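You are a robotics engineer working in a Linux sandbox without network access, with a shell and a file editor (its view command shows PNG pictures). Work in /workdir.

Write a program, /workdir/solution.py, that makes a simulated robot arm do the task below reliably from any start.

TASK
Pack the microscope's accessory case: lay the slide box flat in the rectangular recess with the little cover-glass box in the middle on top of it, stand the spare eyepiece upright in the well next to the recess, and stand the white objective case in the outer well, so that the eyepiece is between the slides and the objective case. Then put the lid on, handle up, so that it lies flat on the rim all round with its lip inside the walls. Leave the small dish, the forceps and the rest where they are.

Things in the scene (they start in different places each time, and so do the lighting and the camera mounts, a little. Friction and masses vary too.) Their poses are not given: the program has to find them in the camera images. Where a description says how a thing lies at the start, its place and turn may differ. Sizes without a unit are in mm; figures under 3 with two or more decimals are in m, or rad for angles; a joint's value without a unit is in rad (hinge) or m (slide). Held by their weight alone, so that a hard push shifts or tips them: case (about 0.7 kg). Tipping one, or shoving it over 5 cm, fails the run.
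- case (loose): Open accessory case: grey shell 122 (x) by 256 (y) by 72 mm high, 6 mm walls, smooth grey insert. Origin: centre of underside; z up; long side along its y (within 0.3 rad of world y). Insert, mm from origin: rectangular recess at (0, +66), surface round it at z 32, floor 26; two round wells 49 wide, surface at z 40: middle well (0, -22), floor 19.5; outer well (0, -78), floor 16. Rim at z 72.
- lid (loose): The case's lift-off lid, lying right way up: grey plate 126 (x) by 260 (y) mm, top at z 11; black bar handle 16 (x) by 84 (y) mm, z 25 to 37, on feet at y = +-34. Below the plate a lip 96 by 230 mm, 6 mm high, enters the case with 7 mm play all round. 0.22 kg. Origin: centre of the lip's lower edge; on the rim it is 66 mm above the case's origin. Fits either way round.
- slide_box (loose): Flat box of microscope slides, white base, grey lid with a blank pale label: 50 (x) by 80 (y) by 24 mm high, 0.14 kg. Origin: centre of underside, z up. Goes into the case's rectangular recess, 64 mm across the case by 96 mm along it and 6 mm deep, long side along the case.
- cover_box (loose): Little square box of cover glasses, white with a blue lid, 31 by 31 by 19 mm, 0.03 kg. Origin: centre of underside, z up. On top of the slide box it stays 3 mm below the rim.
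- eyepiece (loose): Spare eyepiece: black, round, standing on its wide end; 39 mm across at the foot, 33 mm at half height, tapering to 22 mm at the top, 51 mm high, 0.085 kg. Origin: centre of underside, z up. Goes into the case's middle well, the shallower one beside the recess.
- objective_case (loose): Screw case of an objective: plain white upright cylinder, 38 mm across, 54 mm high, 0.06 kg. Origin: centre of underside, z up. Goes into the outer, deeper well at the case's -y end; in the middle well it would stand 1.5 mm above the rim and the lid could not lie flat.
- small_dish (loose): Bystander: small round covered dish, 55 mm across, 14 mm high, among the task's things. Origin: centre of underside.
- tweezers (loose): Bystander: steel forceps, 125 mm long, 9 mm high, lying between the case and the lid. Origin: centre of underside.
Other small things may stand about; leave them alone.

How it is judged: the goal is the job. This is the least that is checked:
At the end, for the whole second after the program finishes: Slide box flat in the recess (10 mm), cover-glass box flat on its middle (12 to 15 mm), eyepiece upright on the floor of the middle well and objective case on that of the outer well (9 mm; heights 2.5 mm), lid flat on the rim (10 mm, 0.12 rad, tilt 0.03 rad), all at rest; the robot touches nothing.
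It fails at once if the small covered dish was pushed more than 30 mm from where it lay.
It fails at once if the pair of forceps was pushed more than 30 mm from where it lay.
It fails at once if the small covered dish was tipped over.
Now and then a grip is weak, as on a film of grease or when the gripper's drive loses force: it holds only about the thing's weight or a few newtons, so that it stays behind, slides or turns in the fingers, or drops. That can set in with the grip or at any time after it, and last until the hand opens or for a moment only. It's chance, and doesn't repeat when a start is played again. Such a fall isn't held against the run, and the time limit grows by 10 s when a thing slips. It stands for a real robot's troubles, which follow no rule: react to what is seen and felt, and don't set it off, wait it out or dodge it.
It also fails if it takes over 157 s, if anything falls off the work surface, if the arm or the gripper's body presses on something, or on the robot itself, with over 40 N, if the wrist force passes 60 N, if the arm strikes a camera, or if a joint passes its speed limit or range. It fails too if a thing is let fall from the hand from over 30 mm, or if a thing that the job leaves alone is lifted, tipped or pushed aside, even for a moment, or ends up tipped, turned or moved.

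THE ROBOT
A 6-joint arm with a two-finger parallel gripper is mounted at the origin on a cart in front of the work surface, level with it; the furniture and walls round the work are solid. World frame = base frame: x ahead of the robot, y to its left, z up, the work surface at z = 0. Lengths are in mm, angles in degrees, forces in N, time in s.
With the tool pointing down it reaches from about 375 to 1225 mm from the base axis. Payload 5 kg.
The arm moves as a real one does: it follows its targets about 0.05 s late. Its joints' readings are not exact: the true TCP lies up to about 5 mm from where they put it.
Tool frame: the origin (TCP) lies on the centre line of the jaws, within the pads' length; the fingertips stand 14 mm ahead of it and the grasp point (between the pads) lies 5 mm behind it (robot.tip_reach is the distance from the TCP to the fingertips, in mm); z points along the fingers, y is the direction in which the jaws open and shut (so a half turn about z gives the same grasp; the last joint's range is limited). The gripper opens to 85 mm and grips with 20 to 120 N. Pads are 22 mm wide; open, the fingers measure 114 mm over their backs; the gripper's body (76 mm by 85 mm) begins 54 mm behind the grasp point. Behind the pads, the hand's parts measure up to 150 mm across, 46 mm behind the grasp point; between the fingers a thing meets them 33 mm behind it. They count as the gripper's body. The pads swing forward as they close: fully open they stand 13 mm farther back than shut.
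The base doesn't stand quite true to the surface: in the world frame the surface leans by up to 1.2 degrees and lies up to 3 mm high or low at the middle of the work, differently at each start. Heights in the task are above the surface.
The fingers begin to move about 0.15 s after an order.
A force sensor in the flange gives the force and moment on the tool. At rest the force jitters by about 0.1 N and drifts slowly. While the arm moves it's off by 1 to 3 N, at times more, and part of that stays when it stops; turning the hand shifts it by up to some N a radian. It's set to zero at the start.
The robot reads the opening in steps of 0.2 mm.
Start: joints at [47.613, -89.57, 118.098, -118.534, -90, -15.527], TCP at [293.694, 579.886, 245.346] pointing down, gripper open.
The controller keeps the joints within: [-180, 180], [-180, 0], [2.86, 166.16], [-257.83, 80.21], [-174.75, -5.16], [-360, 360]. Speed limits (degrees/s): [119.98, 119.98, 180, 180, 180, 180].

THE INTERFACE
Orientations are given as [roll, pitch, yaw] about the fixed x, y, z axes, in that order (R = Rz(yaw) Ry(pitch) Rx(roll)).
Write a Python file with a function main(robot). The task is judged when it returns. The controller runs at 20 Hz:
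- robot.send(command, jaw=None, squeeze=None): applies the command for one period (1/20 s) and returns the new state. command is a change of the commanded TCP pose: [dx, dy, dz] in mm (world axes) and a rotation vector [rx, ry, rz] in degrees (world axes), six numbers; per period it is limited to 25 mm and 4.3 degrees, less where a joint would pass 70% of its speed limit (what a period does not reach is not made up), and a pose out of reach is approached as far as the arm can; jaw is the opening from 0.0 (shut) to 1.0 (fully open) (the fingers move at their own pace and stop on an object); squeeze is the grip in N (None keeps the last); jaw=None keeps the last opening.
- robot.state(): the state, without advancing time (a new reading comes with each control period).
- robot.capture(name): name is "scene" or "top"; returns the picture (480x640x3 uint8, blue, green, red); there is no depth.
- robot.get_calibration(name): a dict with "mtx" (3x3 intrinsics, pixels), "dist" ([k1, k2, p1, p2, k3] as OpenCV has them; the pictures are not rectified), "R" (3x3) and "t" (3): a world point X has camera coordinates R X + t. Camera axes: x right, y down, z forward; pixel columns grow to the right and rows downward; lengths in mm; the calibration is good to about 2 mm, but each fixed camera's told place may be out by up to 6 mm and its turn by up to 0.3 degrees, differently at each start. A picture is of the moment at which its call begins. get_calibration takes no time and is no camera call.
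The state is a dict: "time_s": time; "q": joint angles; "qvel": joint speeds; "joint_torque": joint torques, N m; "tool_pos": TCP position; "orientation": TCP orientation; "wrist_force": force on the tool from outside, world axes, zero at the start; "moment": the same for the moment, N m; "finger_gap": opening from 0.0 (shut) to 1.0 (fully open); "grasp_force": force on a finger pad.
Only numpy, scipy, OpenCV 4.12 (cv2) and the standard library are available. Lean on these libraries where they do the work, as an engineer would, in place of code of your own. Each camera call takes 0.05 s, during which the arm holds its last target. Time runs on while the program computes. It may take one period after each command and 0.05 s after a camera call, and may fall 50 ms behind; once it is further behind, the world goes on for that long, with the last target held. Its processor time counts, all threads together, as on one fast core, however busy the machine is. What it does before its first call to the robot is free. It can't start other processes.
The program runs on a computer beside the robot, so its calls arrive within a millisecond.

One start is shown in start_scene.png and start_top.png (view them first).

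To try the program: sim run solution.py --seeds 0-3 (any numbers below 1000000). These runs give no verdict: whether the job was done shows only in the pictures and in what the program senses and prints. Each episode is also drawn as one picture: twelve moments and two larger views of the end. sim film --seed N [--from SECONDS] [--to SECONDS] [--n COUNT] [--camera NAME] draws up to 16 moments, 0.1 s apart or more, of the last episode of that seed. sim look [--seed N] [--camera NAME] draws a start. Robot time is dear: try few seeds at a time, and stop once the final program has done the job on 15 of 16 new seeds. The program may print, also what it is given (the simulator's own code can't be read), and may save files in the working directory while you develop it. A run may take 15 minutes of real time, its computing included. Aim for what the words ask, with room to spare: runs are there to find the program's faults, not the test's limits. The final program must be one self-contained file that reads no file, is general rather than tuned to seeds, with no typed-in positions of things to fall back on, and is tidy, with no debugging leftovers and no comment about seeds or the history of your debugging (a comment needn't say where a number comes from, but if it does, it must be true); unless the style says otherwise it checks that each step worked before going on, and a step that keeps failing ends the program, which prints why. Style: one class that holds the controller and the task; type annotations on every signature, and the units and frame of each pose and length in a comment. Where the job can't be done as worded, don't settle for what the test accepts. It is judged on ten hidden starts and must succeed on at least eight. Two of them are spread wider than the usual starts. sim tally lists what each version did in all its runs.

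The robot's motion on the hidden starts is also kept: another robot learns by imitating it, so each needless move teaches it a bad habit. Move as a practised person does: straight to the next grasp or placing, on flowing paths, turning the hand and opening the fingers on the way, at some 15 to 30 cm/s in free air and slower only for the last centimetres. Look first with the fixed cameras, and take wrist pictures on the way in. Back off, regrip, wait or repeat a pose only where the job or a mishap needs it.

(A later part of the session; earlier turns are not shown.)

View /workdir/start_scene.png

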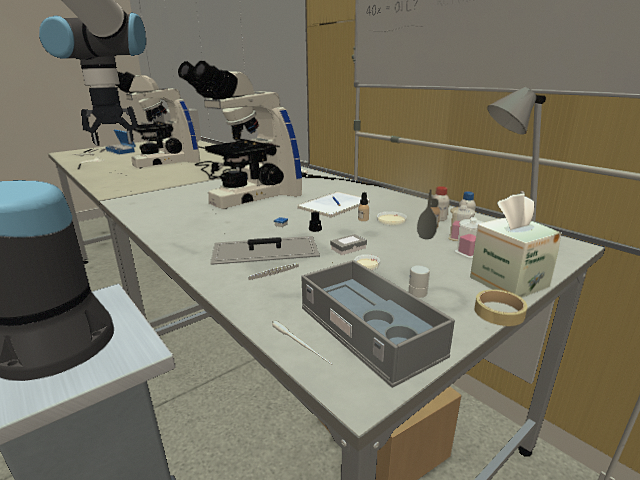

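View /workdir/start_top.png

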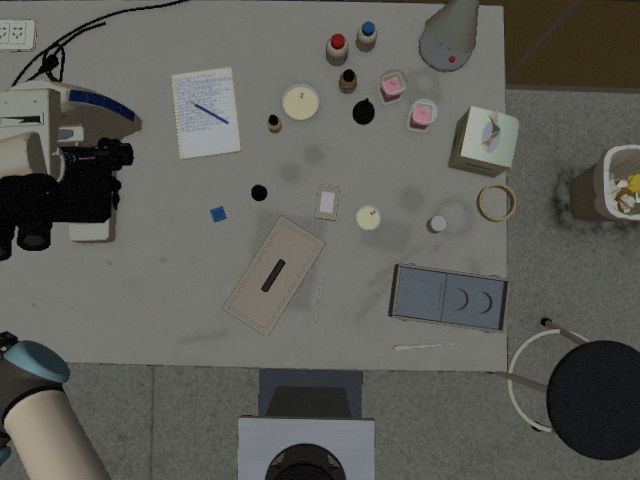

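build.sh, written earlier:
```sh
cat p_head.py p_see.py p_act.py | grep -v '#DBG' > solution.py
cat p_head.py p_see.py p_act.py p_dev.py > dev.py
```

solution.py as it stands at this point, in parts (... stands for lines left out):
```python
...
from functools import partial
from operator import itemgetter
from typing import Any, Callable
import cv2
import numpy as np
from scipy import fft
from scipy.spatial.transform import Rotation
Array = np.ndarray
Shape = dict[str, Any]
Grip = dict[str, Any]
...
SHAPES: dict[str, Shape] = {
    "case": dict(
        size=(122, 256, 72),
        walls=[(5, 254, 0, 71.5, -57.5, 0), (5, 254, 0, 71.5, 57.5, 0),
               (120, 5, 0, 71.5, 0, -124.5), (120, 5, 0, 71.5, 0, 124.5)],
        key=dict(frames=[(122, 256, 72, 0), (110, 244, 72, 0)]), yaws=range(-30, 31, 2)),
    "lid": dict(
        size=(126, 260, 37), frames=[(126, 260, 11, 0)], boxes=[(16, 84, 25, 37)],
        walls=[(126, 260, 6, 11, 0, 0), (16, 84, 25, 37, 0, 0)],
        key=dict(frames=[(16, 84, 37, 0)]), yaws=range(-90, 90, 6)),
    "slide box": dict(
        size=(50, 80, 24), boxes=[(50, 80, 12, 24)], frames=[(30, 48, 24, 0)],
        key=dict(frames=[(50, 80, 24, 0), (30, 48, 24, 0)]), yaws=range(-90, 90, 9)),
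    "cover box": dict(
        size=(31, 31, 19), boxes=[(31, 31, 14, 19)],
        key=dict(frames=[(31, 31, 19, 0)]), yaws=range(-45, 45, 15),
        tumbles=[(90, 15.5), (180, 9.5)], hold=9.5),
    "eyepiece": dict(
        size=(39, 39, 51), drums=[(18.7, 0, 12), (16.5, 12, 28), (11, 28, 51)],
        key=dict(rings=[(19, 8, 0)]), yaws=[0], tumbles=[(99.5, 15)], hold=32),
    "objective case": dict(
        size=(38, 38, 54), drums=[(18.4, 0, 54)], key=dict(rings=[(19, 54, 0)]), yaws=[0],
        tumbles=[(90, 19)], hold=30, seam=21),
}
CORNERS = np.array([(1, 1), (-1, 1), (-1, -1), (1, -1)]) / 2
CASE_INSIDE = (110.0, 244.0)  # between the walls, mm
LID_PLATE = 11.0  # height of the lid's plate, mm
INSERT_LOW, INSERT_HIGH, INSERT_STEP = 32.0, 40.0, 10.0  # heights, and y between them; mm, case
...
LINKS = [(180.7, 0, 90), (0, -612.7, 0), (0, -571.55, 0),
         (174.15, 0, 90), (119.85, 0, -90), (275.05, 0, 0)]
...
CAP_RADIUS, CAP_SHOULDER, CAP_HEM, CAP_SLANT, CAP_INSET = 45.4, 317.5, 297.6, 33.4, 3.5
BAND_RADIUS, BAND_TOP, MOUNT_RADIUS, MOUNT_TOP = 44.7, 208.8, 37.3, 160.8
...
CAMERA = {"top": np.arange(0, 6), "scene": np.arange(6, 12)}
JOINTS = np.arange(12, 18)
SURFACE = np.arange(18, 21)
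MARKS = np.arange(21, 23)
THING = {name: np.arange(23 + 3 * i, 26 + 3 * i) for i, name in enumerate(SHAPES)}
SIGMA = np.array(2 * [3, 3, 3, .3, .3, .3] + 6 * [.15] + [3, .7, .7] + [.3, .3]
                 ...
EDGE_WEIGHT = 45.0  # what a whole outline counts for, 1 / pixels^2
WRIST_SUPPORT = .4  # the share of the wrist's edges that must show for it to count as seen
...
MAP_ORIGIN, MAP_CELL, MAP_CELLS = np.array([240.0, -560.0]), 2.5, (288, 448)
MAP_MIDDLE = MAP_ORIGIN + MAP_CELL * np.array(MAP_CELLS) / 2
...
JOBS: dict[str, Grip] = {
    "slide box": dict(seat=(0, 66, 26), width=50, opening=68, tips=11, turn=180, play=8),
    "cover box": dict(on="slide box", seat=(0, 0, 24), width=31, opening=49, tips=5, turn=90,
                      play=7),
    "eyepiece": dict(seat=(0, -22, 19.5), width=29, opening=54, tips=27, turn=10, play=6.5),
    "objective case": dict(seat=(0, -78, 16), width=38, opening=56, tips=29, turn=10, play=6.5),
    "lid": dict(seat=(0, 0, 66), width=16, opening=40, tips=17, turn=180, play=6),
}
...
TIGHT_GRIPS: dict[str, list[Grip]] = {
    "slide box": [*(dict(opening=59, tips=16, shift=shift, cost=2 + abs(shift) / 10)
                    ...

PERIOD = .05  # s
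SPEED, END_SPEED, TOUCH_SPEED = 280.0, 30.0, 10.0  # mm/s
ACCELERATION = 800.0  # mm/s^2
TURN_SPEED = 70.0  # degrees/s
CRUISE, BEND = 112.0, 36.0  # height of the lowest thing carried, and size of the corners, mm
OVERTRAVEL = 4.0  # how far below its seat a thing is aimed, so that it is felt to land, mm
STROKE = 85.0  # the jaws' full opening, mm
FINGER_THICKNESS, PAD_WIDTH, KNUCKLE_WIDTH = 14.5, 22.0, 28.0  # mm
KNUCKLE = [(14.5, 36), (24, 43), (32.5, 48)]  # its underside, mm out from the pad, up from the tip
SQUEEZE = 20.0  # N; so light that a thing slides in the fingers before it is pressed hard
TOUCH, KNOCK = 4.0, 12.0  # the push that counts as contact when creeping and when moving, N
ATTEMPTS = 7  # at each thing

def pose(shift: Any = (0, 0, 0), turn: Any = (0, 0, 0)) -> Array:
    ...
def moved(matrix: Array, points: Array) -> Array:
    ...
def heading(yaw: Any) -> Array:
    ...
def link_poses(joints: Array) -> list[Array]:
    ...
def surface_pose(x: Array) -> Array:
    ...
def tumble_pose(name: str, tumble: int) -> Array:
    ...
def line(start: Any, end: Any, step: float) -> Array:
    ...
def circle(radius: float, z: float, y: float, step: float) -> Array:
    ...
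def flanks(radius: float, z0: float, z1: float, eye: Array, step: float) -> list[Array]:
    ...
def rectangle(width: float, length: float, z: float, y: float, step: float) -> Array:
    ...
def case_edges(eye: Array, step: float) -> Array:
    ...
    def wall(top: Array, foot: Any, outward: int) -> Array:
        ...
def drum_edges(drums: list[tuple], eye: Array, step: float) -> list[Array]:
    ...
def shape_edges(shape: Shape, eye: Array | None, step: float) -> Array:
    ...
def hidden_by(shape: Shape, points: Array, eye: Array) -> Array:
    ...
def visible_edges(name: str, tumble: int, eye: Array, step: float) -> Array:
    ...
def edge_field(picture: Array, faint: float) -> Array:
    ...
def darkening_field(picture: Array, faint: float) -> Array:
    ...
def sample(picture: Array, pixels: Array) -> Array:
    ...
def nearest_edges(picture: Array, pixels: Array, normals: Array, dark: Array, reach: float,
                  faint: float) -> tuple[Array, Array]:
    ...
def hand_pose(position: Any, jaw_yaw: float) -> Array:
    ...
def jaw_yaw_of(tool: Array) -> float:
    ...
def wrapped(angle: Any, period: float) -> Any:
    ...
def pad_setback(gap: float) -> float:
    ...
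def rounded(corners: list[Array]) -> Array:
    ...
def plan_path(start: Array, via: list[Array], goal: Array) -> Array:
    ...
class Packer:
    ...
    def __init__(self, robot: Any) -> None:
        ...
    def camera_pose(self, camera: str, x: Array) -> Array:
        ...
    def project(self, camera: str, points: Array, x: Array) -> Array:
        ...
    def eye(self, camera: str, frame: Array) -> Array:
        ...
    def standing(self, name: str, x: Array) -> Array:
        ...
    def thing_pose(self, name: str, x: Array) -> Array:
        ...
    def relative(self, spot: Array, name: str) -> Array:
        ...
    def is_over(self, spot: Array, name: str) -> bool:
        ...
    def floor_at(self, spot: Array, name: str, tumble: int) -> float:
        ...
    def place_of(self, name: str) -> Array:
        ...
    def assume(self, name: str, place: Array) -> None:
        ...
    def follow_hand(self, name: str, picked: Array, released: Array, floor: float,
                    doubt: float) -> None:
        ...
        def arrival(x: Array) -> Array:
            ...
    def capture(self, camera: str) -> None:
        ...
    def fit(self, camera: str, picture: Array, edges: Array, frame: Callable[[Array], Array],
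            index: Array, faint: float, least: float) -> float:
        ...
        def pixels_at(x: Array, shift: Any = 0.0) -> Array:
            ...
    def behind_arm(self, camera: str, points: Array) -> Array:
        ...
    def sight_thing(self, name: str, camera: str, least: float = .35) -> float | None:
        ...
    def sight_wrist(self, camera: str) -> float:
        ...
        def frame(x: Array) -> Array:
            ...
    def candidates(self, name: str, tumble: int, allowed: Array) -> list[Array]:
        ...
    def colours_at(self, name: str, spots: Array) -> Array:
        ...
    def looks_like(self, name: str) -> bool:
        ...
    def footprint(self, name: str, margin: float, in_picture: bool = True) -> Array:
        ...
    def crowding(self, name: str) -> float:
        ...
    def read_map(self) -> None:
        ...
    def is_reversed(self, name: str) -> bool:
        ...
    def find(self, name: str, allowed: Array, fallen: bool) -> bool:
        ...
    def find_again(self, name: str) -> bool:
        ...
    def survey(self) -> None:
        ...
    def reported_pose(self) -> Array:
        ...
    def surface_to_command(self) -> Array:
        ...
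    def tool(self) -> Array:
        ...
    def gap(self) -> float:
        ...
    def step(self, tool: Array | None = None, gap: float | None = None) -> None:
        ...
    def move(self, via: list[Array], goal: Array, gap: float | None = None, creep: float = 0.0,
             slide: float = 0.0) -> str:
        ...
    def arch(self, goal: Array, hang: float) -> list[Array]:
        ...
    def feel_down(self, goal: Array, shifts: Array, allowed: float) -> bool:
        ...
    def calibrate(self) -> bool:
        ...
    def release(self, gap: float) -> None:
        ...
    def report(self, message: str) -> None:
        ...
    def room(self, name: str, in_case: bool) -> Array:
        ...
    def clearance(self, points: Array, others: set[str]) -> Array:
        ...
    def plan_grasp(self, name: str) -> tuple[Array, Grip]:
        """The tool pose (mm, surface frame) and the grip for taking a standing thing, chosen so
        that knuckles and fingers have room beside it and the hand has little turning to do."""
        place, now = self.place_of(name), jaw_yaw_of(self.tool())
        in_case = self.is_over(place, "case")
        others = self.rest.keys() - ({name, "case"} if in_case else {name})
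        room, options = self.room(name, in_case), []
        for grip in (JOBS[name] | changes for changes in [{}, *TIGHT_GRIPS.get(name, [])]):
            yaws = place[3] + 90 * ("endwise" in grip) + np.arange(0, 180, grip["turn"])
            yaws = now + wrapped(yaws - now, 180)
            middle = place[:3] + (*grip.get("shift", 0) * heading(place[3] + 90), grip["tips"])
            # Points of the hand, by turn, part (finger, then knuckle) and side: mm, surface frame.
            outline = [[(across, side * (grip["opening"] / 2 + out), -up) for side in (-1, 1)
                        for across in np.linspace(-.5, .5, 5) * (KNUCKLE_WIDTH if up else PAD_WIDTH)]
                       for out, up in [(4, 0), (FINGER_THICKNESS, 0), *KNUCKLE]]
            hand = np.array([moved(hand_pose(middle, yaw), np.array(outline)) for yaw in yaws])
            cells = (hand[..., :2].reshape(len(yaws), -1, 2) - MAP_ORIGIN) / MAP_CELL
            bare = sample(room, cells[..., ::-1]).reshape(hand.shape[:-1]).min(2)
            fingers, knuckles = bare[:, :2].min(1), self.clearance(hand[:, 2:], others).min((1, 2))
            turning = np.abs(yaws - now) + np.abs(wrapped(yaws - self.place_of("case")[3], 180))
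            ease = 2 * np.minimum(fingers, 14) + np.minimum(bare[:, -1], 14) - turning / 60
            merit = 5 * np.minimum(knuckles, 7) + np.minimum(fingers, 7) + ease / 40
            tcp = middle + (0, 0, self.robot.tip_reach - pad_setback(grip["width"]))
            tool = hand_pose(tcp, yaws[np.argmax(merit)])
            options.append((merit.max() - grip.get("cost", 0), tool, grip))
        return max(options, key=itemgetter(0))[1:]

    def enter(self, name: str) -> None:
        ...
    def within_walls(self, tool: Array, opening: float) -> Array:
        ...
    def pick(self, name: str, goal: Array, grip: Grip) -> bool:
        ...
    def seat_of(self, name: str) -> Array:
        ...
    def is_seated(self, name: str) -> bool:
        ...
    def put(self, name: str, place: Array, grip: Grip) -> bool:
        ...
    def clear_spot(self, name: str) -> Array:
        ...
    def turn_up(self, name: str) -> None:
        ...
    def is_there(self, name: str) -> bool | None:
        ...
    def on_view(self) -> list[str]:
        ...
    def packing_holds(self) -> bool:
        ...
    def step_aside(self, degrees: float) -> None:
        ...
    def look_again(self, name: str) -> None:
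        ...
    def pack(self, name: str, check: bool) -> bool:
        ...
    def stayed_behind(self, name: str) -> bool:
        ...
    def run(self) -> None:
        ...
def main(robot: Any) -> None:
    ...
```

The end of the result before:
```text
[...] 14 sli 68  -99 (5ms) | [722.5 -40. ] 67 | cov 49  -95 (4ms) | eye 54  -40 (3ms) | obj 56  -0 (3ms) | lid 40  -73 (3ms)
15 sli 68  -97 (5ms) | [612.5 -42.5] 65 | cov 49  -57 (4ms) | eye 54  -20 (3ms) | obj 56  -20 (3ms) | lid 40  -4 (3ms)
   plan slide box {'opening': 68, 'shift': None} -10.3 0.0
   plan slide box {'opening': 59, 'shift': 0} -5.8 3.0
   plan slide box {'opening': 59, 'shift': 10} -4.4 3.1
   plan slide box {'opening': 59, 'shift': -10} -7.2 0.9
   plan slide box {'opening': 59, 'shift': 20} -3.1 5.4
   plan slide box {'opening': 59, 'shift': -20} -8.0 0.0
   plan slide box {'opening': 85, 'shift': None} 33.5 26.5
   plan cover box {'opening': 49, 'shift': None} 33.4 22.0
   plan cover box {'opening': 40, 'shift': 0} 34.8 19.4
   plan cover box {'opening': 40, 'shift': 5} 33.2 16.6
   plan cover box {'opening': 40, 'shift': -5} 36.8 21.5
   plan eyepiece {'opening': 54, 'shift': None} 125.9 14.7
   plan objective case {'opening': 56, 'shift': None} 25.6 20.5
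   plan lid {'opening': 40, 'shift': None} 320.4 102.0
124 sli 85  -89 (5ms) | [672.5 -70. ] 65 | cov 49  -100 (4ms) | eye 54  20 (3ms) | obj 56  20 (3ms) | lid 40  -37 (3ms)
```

```bash
cd /workdir; python3 - <<'E'
s=open('p_act.py').read()
a=s.index("            outline = [[(across"); b=s.index("            hand = np.array([moved(")
s=s[:a]+'''            outline = [[(across * (KNUCKLE_WIDTH if up else PAD_WIDTH),
                         side * (grip["opening"] / 2 + out), -up)
                        for side in (-1, 1) for across in np.linspace(-.5, .5, 5)]
                       for out, up in [(4, 0), (FINGER_THICKNESS, 0), *KNUCKLE]]
'''+s[b:]
open('p_act.py','w').write(s)
E
sh build.sh; awk 'length>100' solution.py; sim run dev.py --seeds 124; sim run dev.py --seeds 4; sim film --seed 124 --from 3.5 --to 15.5 --n 16 --camera scene
```

```text
seed 124: ran (43.18 s, 0.33 s of it while the program computed)
  peaks (forces smoothed over 0.04 s; joint_speed as a share of its limit): {'wrist_N': 22.27, 'joint_speed': 0.39}
  printed:
      grip slide box [79.  23.8] 6.4833 85 None
      6.5 s: the slide box is hemmed in; taking it to a clear spot
    slide box touched gap 79.0 short -0.9  8.9333
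      grip slide box [49.3 23. ] 11.8333 68 None
    slide box touched gap 49.3 short 2.5  14.0333
     14.3 s: the slide box is set down
      grip cover box [30.4 21.1] 17.0833 49 None
        there slide box 0.82 0.81 [2.  0.4 0.  0.1]
    cover box touched gap 30.4 short -0.8  19.7833
     20.0 s: the cover box is set down
      grip eyepiece [28.  19.5] 22.8833 54 None
        there cover box 0.97 0.92 [  0.5  -0.4   0.  -90. ]
    eyepiece touched gap 28.0 short -0.7  26.1333
     26.4 s: the eyepiece is set down
      grip objective case [37.  20.1] 28.8333 56 None
        there cover box None 0.92 [  0.6  -0.4   0.  -90. ]
        there eyepiece 0.95 None [  0.5  -0.3   0.  -90. ]
    objective case touched gap 36.8 short 1.9 SLIPPED 33.7333
     34.0 s: the objective case is set down, after a weak grip
      grip lid [15.5 21.7] 37.6833 40 None
        there cover box 0.97 0.92 [  0.5  -0.3   0.  -90. ]
        there eyepiece 0.94 None [  0.5  -0.3   0.  -90. ]
        there objective case 0.89 0.83 [  0.2  -0.5   0.  -90.1]
    lid touched gap 15.5 short -1.0  40.9833
     41.2 s: the lid is set down
        there lid None 0.73 [ 0.2 -0.5  0.  -0.3]
     41.8 s: done; mm from their seats: slide box 2.0, cover box 0.6, eyepiece 0.5, objective case 0.6, lid 0.6
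    DONE 41.7833
    key 2705
seed 124 drawn, picture: /workdir/pics/film_58_124.png
1 run
seed 4: ran (32.37 s, 0.37 s of it while the program computed)
  peaks (forces smoothed over 0.04 s; joint_speed as a share of its limit): {'wrist_N': 16.22, 'joint_speed': 0.38}
  printed:
      grip slide box [49.  21.6] 5.0667 59 0
    slide box touched gap 49.0 short 0.2  7.1667
      7.4 s: the slide box is set down
      grip cover box [30.4 20.8] 9.7167 49 None
        there slide box None 0.83 [ 1.1  0.3  0.  -0.2]
    cover box touched gap 30.4 short -0.1  11.8667
     12.1 s: the cover box is set down
      grip eyepiece [28.5 19.4] 14.9167 54 None
        there cover box 0.94 0.82 [ 0.6  0.5  0.  -0.7]
    eyepiece touched gap 28.5 short -0.7  17.6167
     17.9 s: the eyepiece is set down
      grip objective case [36.8 20.1] 20.6667 56 None
        there cover box 0.95 0.83 [ 0.5  0.6  0.  -1.1]
        there eyepiece 0.96 None [ 0.7  0.3  0.  -0. ]
    objective case touched gap 36.8 short -0.8  23.5167
     23.8 s: the objective case is set down
      grip lid [15.5 21.9] 26.8667 40 None
        there cover box 0.95 0.85 [ 0.5  0.6  0.  -1.3]
        there eyepiece 0.97 None [0.7 0.4 0.  0. ]
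        there objective case 0.9 None [ 1. -0.  0.  0.]
    lid touched gap 15.5 short -1.8  30.1667
     30.4 s: the lid is set down
        there lid None 0.76 [ 0.4  0.1  0.  -0.2]
     31.0 s: done; mm from their seats: slide box 1.3, cover box 0.8, eyepiece 0.8, objective case 1.0, lid 0.4
    DONE 30.9667
    key 90346
seed 4 drawn, picture: /workdir/pics/film_59_4.png
1 run
picture: /workdir/pics/part_6_124.png
```

View /workdir/pics/part_6_124.png

```bash
cd /workdir; sim tally | tail -4; sed -n '/    def plan_grasp/,/    def clear_spot/p' solution.py
```

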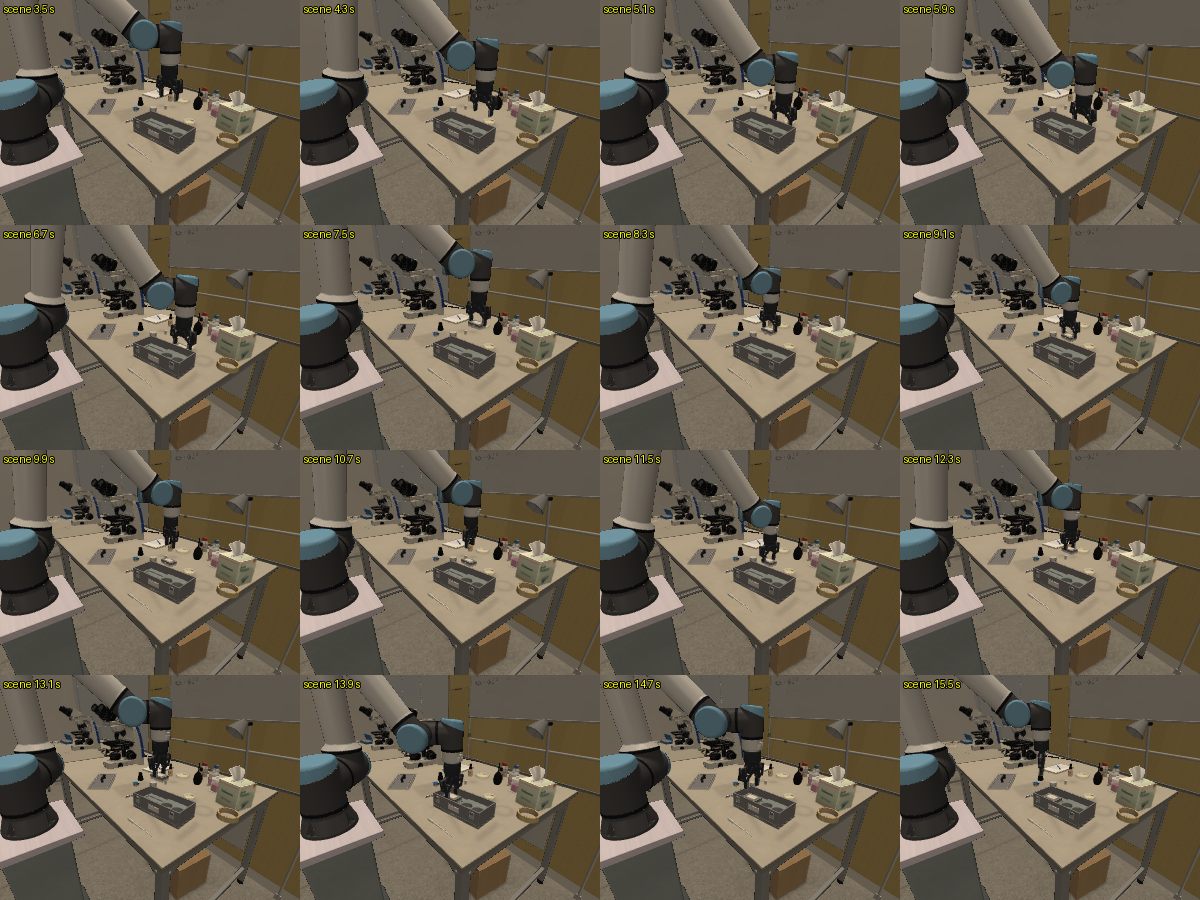

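```text
version 20, solution.py: 8 runs, on seeds 120-127; peak wrist force 82 N, highest fall 0 mm, largest shift of a thing to be left alone 0 mm
version 21, grab2.py: 1 runs, on seeds 124; peak wrist force 0 N, highest fall 0 mm, largest shift of a thing to be left alone 0 mm
version 22, dev.py: 2 runs, on seeds 4,124; peak wrist force 22 N, highest fall 0 mm, largest shift of a thing to be left alone 0 mm
The program as it stands hasn't run.
    def plan_grasp(self, name: str) -> tuple[Array, Grip]:
        """The tool pose (mm, surface frame) and the grip for taking a standing thing, chosen so
        that knuckles and fingers have room beside it and the hand has little turning to do."""
        place, now = self.place_of(name), jaw_yaw_of(self.tool())
        in_case = self.is_over(place, "case")
        others = self.rest.keys() - ({name, "case"} if in_case else {name})
        room, options = self.room(name, in_case), []
        for grip in (JOBS[name] | changes for changes in [{}, *TIGHT_GRIPS.get(name, [])]):
            yaws = place[3] + 90 * ("endwise" in grip) + np.arange(0, 180, grip["turn"])
            yaws = now + wrapped(yaws - now, 180)
            middle = place[:3] + (*grip.get("shift", 0) * heading(place[3] + 90), grip["tips"])
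            # Points of the hand, by turn, part (finger, then knuckle) and side: mm, surface frame.
            outline = [[(across * (KNUCKLE_WIDTH if up else PAD_WIDTH),
                         side * (grip["opening"] / 2 + out), -up)
                        for side in (-1, 1) for across in np.linspace(-.5, .5, 5)]
                       for out, up in [(4, 0), (FINGER_THICKNESS, 0), *KNUCKLE]]
            hand = np.array([moved(hand_pose(middle, yaw), np.array(outline)) for yaw in yaws])
            cells = (hand[..., :2].reshape(len(yaws), -1, 2) - MAP_ORIGIN) / MAP_CELL
            bare = sample(room, cells[..., ::-1]).reshape(hand.shape[:-1]).min(2)
            fingers, knuckles = bare[:, :2].min(1), self.clearance(hand[:, 2:], others).min((1, 2))
            turning = np.abs(yaws - now) + np.abs(wrapped(yaws - self.place_of("case")[3], 180))
            ease = 2 * np.minimum(fingers, 14) + np.minimum(bare[:, -1], 14) - turning / 60
            merit = 5 * np.minimum(knuckles, 7) + np.minimum(fingers, 7) + ease / 40
            tcp = middle + (0, 0, self.robot.tip_reach - pad_setback(grip["width"]))
            tool = hand_pose(tcp, yaws[np.argmax(merit)])
            options.append((merit.max() - grip.get("cost", 0), tool, grip))
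        return max(options, key=itemgetter(0))[1:]

    def enter(self, name: str) -> None:
        """Bring the hand from its start to above the first thing, and calibrate it there."""
        goal, grip = self.plan_grasp(name)
        start = self.tool()[:3, 3]  # this and the corners below: mm, surface frame
        above = np.r_[goal[:2, 3], CRUISE + BEND / 2]
        goal[2, 3] = CRUISE - BEND
        # Tall things stand beside the start, so the hand comes in over the near edge.
        edge = np.array([start[0] + 60, max(start[1] - 240, goal[1, 3]), (start[2] + above[2]) / 2])
        self.move([edge, above], goal, grip["opening"])
        if not self.calibrate():
            raise RuntimeError("neither camera finds the wrist, so the hand cannot be calibrated")

    def within_walls(self, tool: Array, opening: float) -> Array:
        """A tool pose (mm, surface frame) over the case, shifted as far as needed for the fingers
        at this opening (mm) to pass inside its walls."""
        case = self.standing("case", self.x)
        local = np.linalg.inv(case) @ tool
        hand = np.abs(local[:2, :2]) @ (PAD_WIDTH / 2, opening / 2 + FINGER_THICKNESS)
        most = np.array(CASE_INSIDE) / 2 - hand - 1.5
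        local[:2, 3] = np.clip(local[:2, 3], -most, most)
        return case @ local

    def pick(self, name: str, goal: Array, grip: Grip) -> bool:
        """Go to a tool pose (mm, surface frame) and grip a thing there.
        Returns whether it is between the fingers; if not, they are opened again."""
        opening, tight, tool = grip["opening"], "cost" in grip, self.tool()
        far = (np.linalg.norm((goal - tool)[:2, 3]) > 15 or self.tumble[name]
               or abs(wrapped(jaw_yaw_of(goal) - jaw_yaw_of(tool), 360)) > 15)
        creep = 5.0 if self.tumble[name] or self.rest[name] else 0.0
        if self.is_over(goal[:2, 3], "case"):  # slowly, as a finger may come down on the rim
            goal, tight = self.within_walls(goal, opening), False
            creep = max(SHAPES["case"]["size"][2] + self.robot.tip_reach - goal[2, 3], 10)
        elif tight:  # slowly, as a finger may come down on the box
            creep = SHAPES[name]["size"][2] - grip["tips"] + 1
        via = self.arch(goal, self.robot.tip_reach) if far else []
        if self.move(via, goal, opening, creep) == "touched":
            if not (tight and self.feel_down(goal, np.outer([3, -3], goal[:2, 1]), 1)):
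                self.step(pose((0, 0, 3)) @ self.tool())
        self.step(gap=0.0)
        self.calibrate()
        for _ in range(20):
            before = self.gap()
            self.step()
            if abs(self.gap() - before) < .3 and self.gap() < opening - 3:
                break
        self.grip, self.slipped = (self.gap(), max(self.state["grasp_force"], 1.0)), False
        if abs(self.gap() - grip["width"]) < 7 and self.gap() < opening - 3:
            return True
        self.release(opening)
        return False

    def seat_of(self, name: str) -> Array:
        """The place where a thing belongs (mm, surface frame)."""
        base = JOBS[name].get("on", "case")
        seat = moved(self.standing(base, self.x), np.array(JOBS[name]["seat"]))
        return np.r_[seat, self.place_of(base)[3]]

    def is_seated(self, name: str) -> bool:
        """Whether a thing was last seen where it belongs."""
        off = self.place_of(name) - self.seat_of(name)
        askew = abs(wrapped(off[3], 180)) if JOBS[name]["turn"] == 180 else 0.0
        swing = np.radians(askew) * SHAPES[name]["size"][1] / 2
        return bool(np.hypot(*off[:2]) + swing / 2 < JOBS[name]["play"] and abs(off[2]) < 3
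                    and not self.tumble[name])

    def put(self, name: str, place: Array, grip: Grip) -> bool:
        """Carry the thing in the hand to a place (mm, surface frame; its yaw is that of the jaws)
        and let go of it there. Returns whether it went all the way down."""
        start, picked = self.tool(), self.pictures["top"][1]
        self.clutter &= ~self.footprint(name, 7)
        # Where the thing's origin is, mm in the tool frame.
        along_pads, _, hang = moved(np.linalg.inv(start), self.place_of(name)[:3])
        slide = SHAPES[name]["size"][2] - grip["tips"]  # how far it can slip and still be held
        now = jaw_yaw_of(start)
        goal = hand_pose(place[:3], now + wrapped(place[3] - now, 180))
        goal = goal @ pose((-along_pads, 0, OVERTRAVEL - hang))
        outcome = self.move(self.arch(goal, hang), goal, creep=OVERTRAVEL + 2, slide=slide)
        if outcome == "lost":
            self.report(f"the {name} has slipped out of the fingers")
            self.release(grip["opening"])
            self.follow_hand(name, picked, picked, self.rest[name], 3.0)
            return False

        # Stopped short with a firm grip, the thing stands on an edge: feel for the way in. But
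        # what was taken from within the case may be held aslant, and rights itself when let go.
        sides = [] if self.is_over(start[:2, 3], "case") else [0, 180, 90, 270]
        down = self.feel_down(goal, 4 * heading(place[3] + np.array(sides)),
                              OVERTRAVEL + 3 + slide * self.slipped)
        self.release(min(grip["width"] + 12, STROKE))
        doubt = 3.0 if self.slipped else .6
        self.follow_hand(name, picked, self.pictures["top"][1], place[2], doubt)
        return down

    def clear_spot(self, name: str) -> Array:
```

```bash
cd /workdir; python3 - <<'E'
s=open('p_act.py').read()
s=s.replace("OVERTRAVEL + 3 + slide * self.slipped","OVERTRAVEL + LANDING + slide * self.slipped")
s=s.replace('''        opening, tight, tool = grip["opening"], "cost" in grip, self.tool()
''','''        opening, tight, tool = grip["opening"], grip != JOBS[name], self.tool()
''')
open('p_act.py','w').write(s)
s=open('p_head.py').read()
s=s.replace("STROKE = 85.0","LANDING = 3.8  # how far above its seat it may land and still count as down, mm\nSTROKE = 85.0")
open('p_head.py','w').write(s)
E
sh build.sh; awk 'length>100' solution.py; python3 - <<'E'
import ast
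t=ast.parse(open('/workdir/solution.py').read())
for n in ast.walk(t):
    if isinstance(n,ast.FunctionDef) and (n.returns is None or any(a.annotation is None and a.arg!='self' for a in n.args.args)): print('unannotated',n.name)
names=[n.id for n in ast.walk(t) if isinstance(n,ast.Name)]+[n.attr for n in ast.walk(t) if isinstance(n,ast.Attribute)]
print('unused',[n for n in set(names) if n.isupper() and names.count(n)==1],[n.name for n in ast.walk(t) if isinstance(n,ast.FunctionDef) and n.name not in names])
E
grep -n -i "seed\|debug\|globals" solution.py; sim run solution.py --seeds 130-137
```

```text
unused ['DIST_L2', 'INTER_LINEAR', 'BORDER_REPLICATE'] ['main', '__init__']
seed 130: ran (33.11 s, 0.36 s of it while the program computed)
  peaks (forces smoothed over 0.04 s; joint_speed as a share of its limit): {'wrist_N': 20.96, 'joint_speed': 0.36}
  printed:
      8.1 s: the slide box is set down
     13.0 s: the cover box is set down
     19.0 s: the eyepiece is set down
     24.1 s: the objective case is set down
     31.2 s: the lid is set down
     31.7 s: done; mm from their seats: slide box 2.3, cover box 0.9, eyepiece 1.3, objective case 0.6, lid 0.6
seed 131: ran (36.38 s, 0.42 s of it while the program computed)
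  peaks (forces smoothed over 0.04 s; joint_speed as a share of its limit): {'wrist_N': 15.06, 'joint_speed': 0.53}
  printed:
      8.3 s: the slide box is set down
     17.2 s: the cover box is set down, after a weak grip
     20.1 s: the eyepiece has slipped out of the fingers
     24.2 s: the eyepiece is set down
     29.1 s: the objective case is set down
     34.4 s: the lid is set down
     35.0 s: done; mm from their seats: slide box 2.5, cover box 1.5, eyepiece 0.2, objective case 0.3, lid 0.2
seed 132: ran (38.57 s, 0.37 s of it while the program computed)
  peaks (forces smoothed over 0.04 s; joint_speed as a share of its limit): {'wrist_N': 16.86, 'joint_speed': 0.36}
  printed:
      7.9 s: the slide box is set down
     14.3 s: the cover box is set down
     21.3 s: the eyepiece is set down, after a weak grip
     29.7 s: the objective case is set down, after a weak grip
     36.6 s: the lid is set down
     37.2 s: done; mm from their seats: slide box 2.1, cover box 0.5, eyepiece 0.8, objective case 0.8, lid 0.8
seed 133: ran (39.76 s, 0.51 s of it while the program computed)
  peaks (forces smoothed over 0.04 s; joint_speed as a share of its limit): {'wrist_N': 11.87, 'joint_speed': 0.51}
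  printed:
     10.0 s: the slide box is set down
     17.0 s: the cover box is set down
     22.3 s: the eyepiece is set down
     27.0 s: the objective case is set down
     30.8 s: the lid has slipped out of the fingers
     31.3 s: looking for the lid again
     37.8 s: the lid is set down
     38.4 s: done; mm from their seats: slide box 0.3, cover box 0.6, eyepiece 0.9, objective case 0.3, lid 0.3
seed 134: ran (34.08 s, 0.33 s of it while the program computed)
  peaks (forces smoothed over 0.04 s; joint_speed as a share of its limit): {'wrist_N': 18.59, 'joint_speed': 0.41}
  printed:
      8.1 s: the slide box is set down
     13.6 s: the cover box is set down
     18.9 s: the eyepiece is set down
     25.7 s: the objective case is set down
     32.1 s: the lid is set down
     32.7 s: done; mm from their seats: slide box 1.8, cover box 0.7, eyepiece 0.9, objective case 0.5, lid 0.2
seed 135: ran (39.44 s, 0.34 s of it while the program computed)
  peaks (forces smoothed over 0.04 s; joint_speed as a share of its limit): {'wrist_N': 17.51, 'joint_speed': 0.49}
  printed:
     11.5 s: the slide box is set down
     17.1 s: the cover box is set down
     20.9 s: the eyepiece has slipped out of the fingers
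     25.8 s: the eyepiece is set down
     31.2 s: the objective case is set down
     37.5 s: the lid is set down
     38.0 s: done; mm from their seats: slide box 2.5, cover box 0.8, eyepiece 0.5, objective case 0.7, lid 0.4
seed 136: ran (32.52 s, 0.37 s of it while the program computed)
  peaks (forces smoothed over 0.04 s; joint_speed as a share of its limit): {'wrist_N': 20.53, 'joint_speed': 0.33}
  printed:
      6.9 s: the slide box is set down
     13.6 s: the cover box is set down
     19.2 s: the eyepiece is set down
     24.7 s: the objective case is set down
     30.6 s: the lid is set down
     31.1 s: done; mm from their seats: slide box 1.4, cover box 0.7, eyepiece 0.5, objective case 1.2, lid 0.4
seed 137: ran (41.71 s, 0.36 s of it while the program computed)
  peaks (forces smoothed over 0.04 s; joint_speed as a share of its limit): {'wrist_N': 15.11, 'joint_speed': 0.52}
  printed:
      5.9 s: the slide box is hemmed in; taking it to a clear spot
     15.4 s: the slide box is set down
     23.1 s: the cover box is set down
     27.9 s: the eyepiece is set down
     32.8 s: the objective case is set down
     39.8 s: the lid is set down
     40.3 s: done; mm from their seats: slide box 2.9, cover box 0.4, eyepiece 0.5, objective case 1.0, lid 0.4
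seed 130 drawn, picture: /workdir/pics/film_67_130.png
seed 131 drawn, picture: /workdir/pics/film_67_131.png
seed 132 drawn, picture: /workdir/pics/film_67_132.png
seed 133 drawn, picture: /workdir/pics/film_67_133.png
seed 134 drawn, picture: /workdir/pics/film_67_134.png
seed 135 drawn, picture: /workdir/pics/film_67_135.png
seed 136 drawn, picture: /workdir/pics/film_67_136.png
seed 137 drawn, picture: /workdir/pics/film_67_137.png
8 run
```

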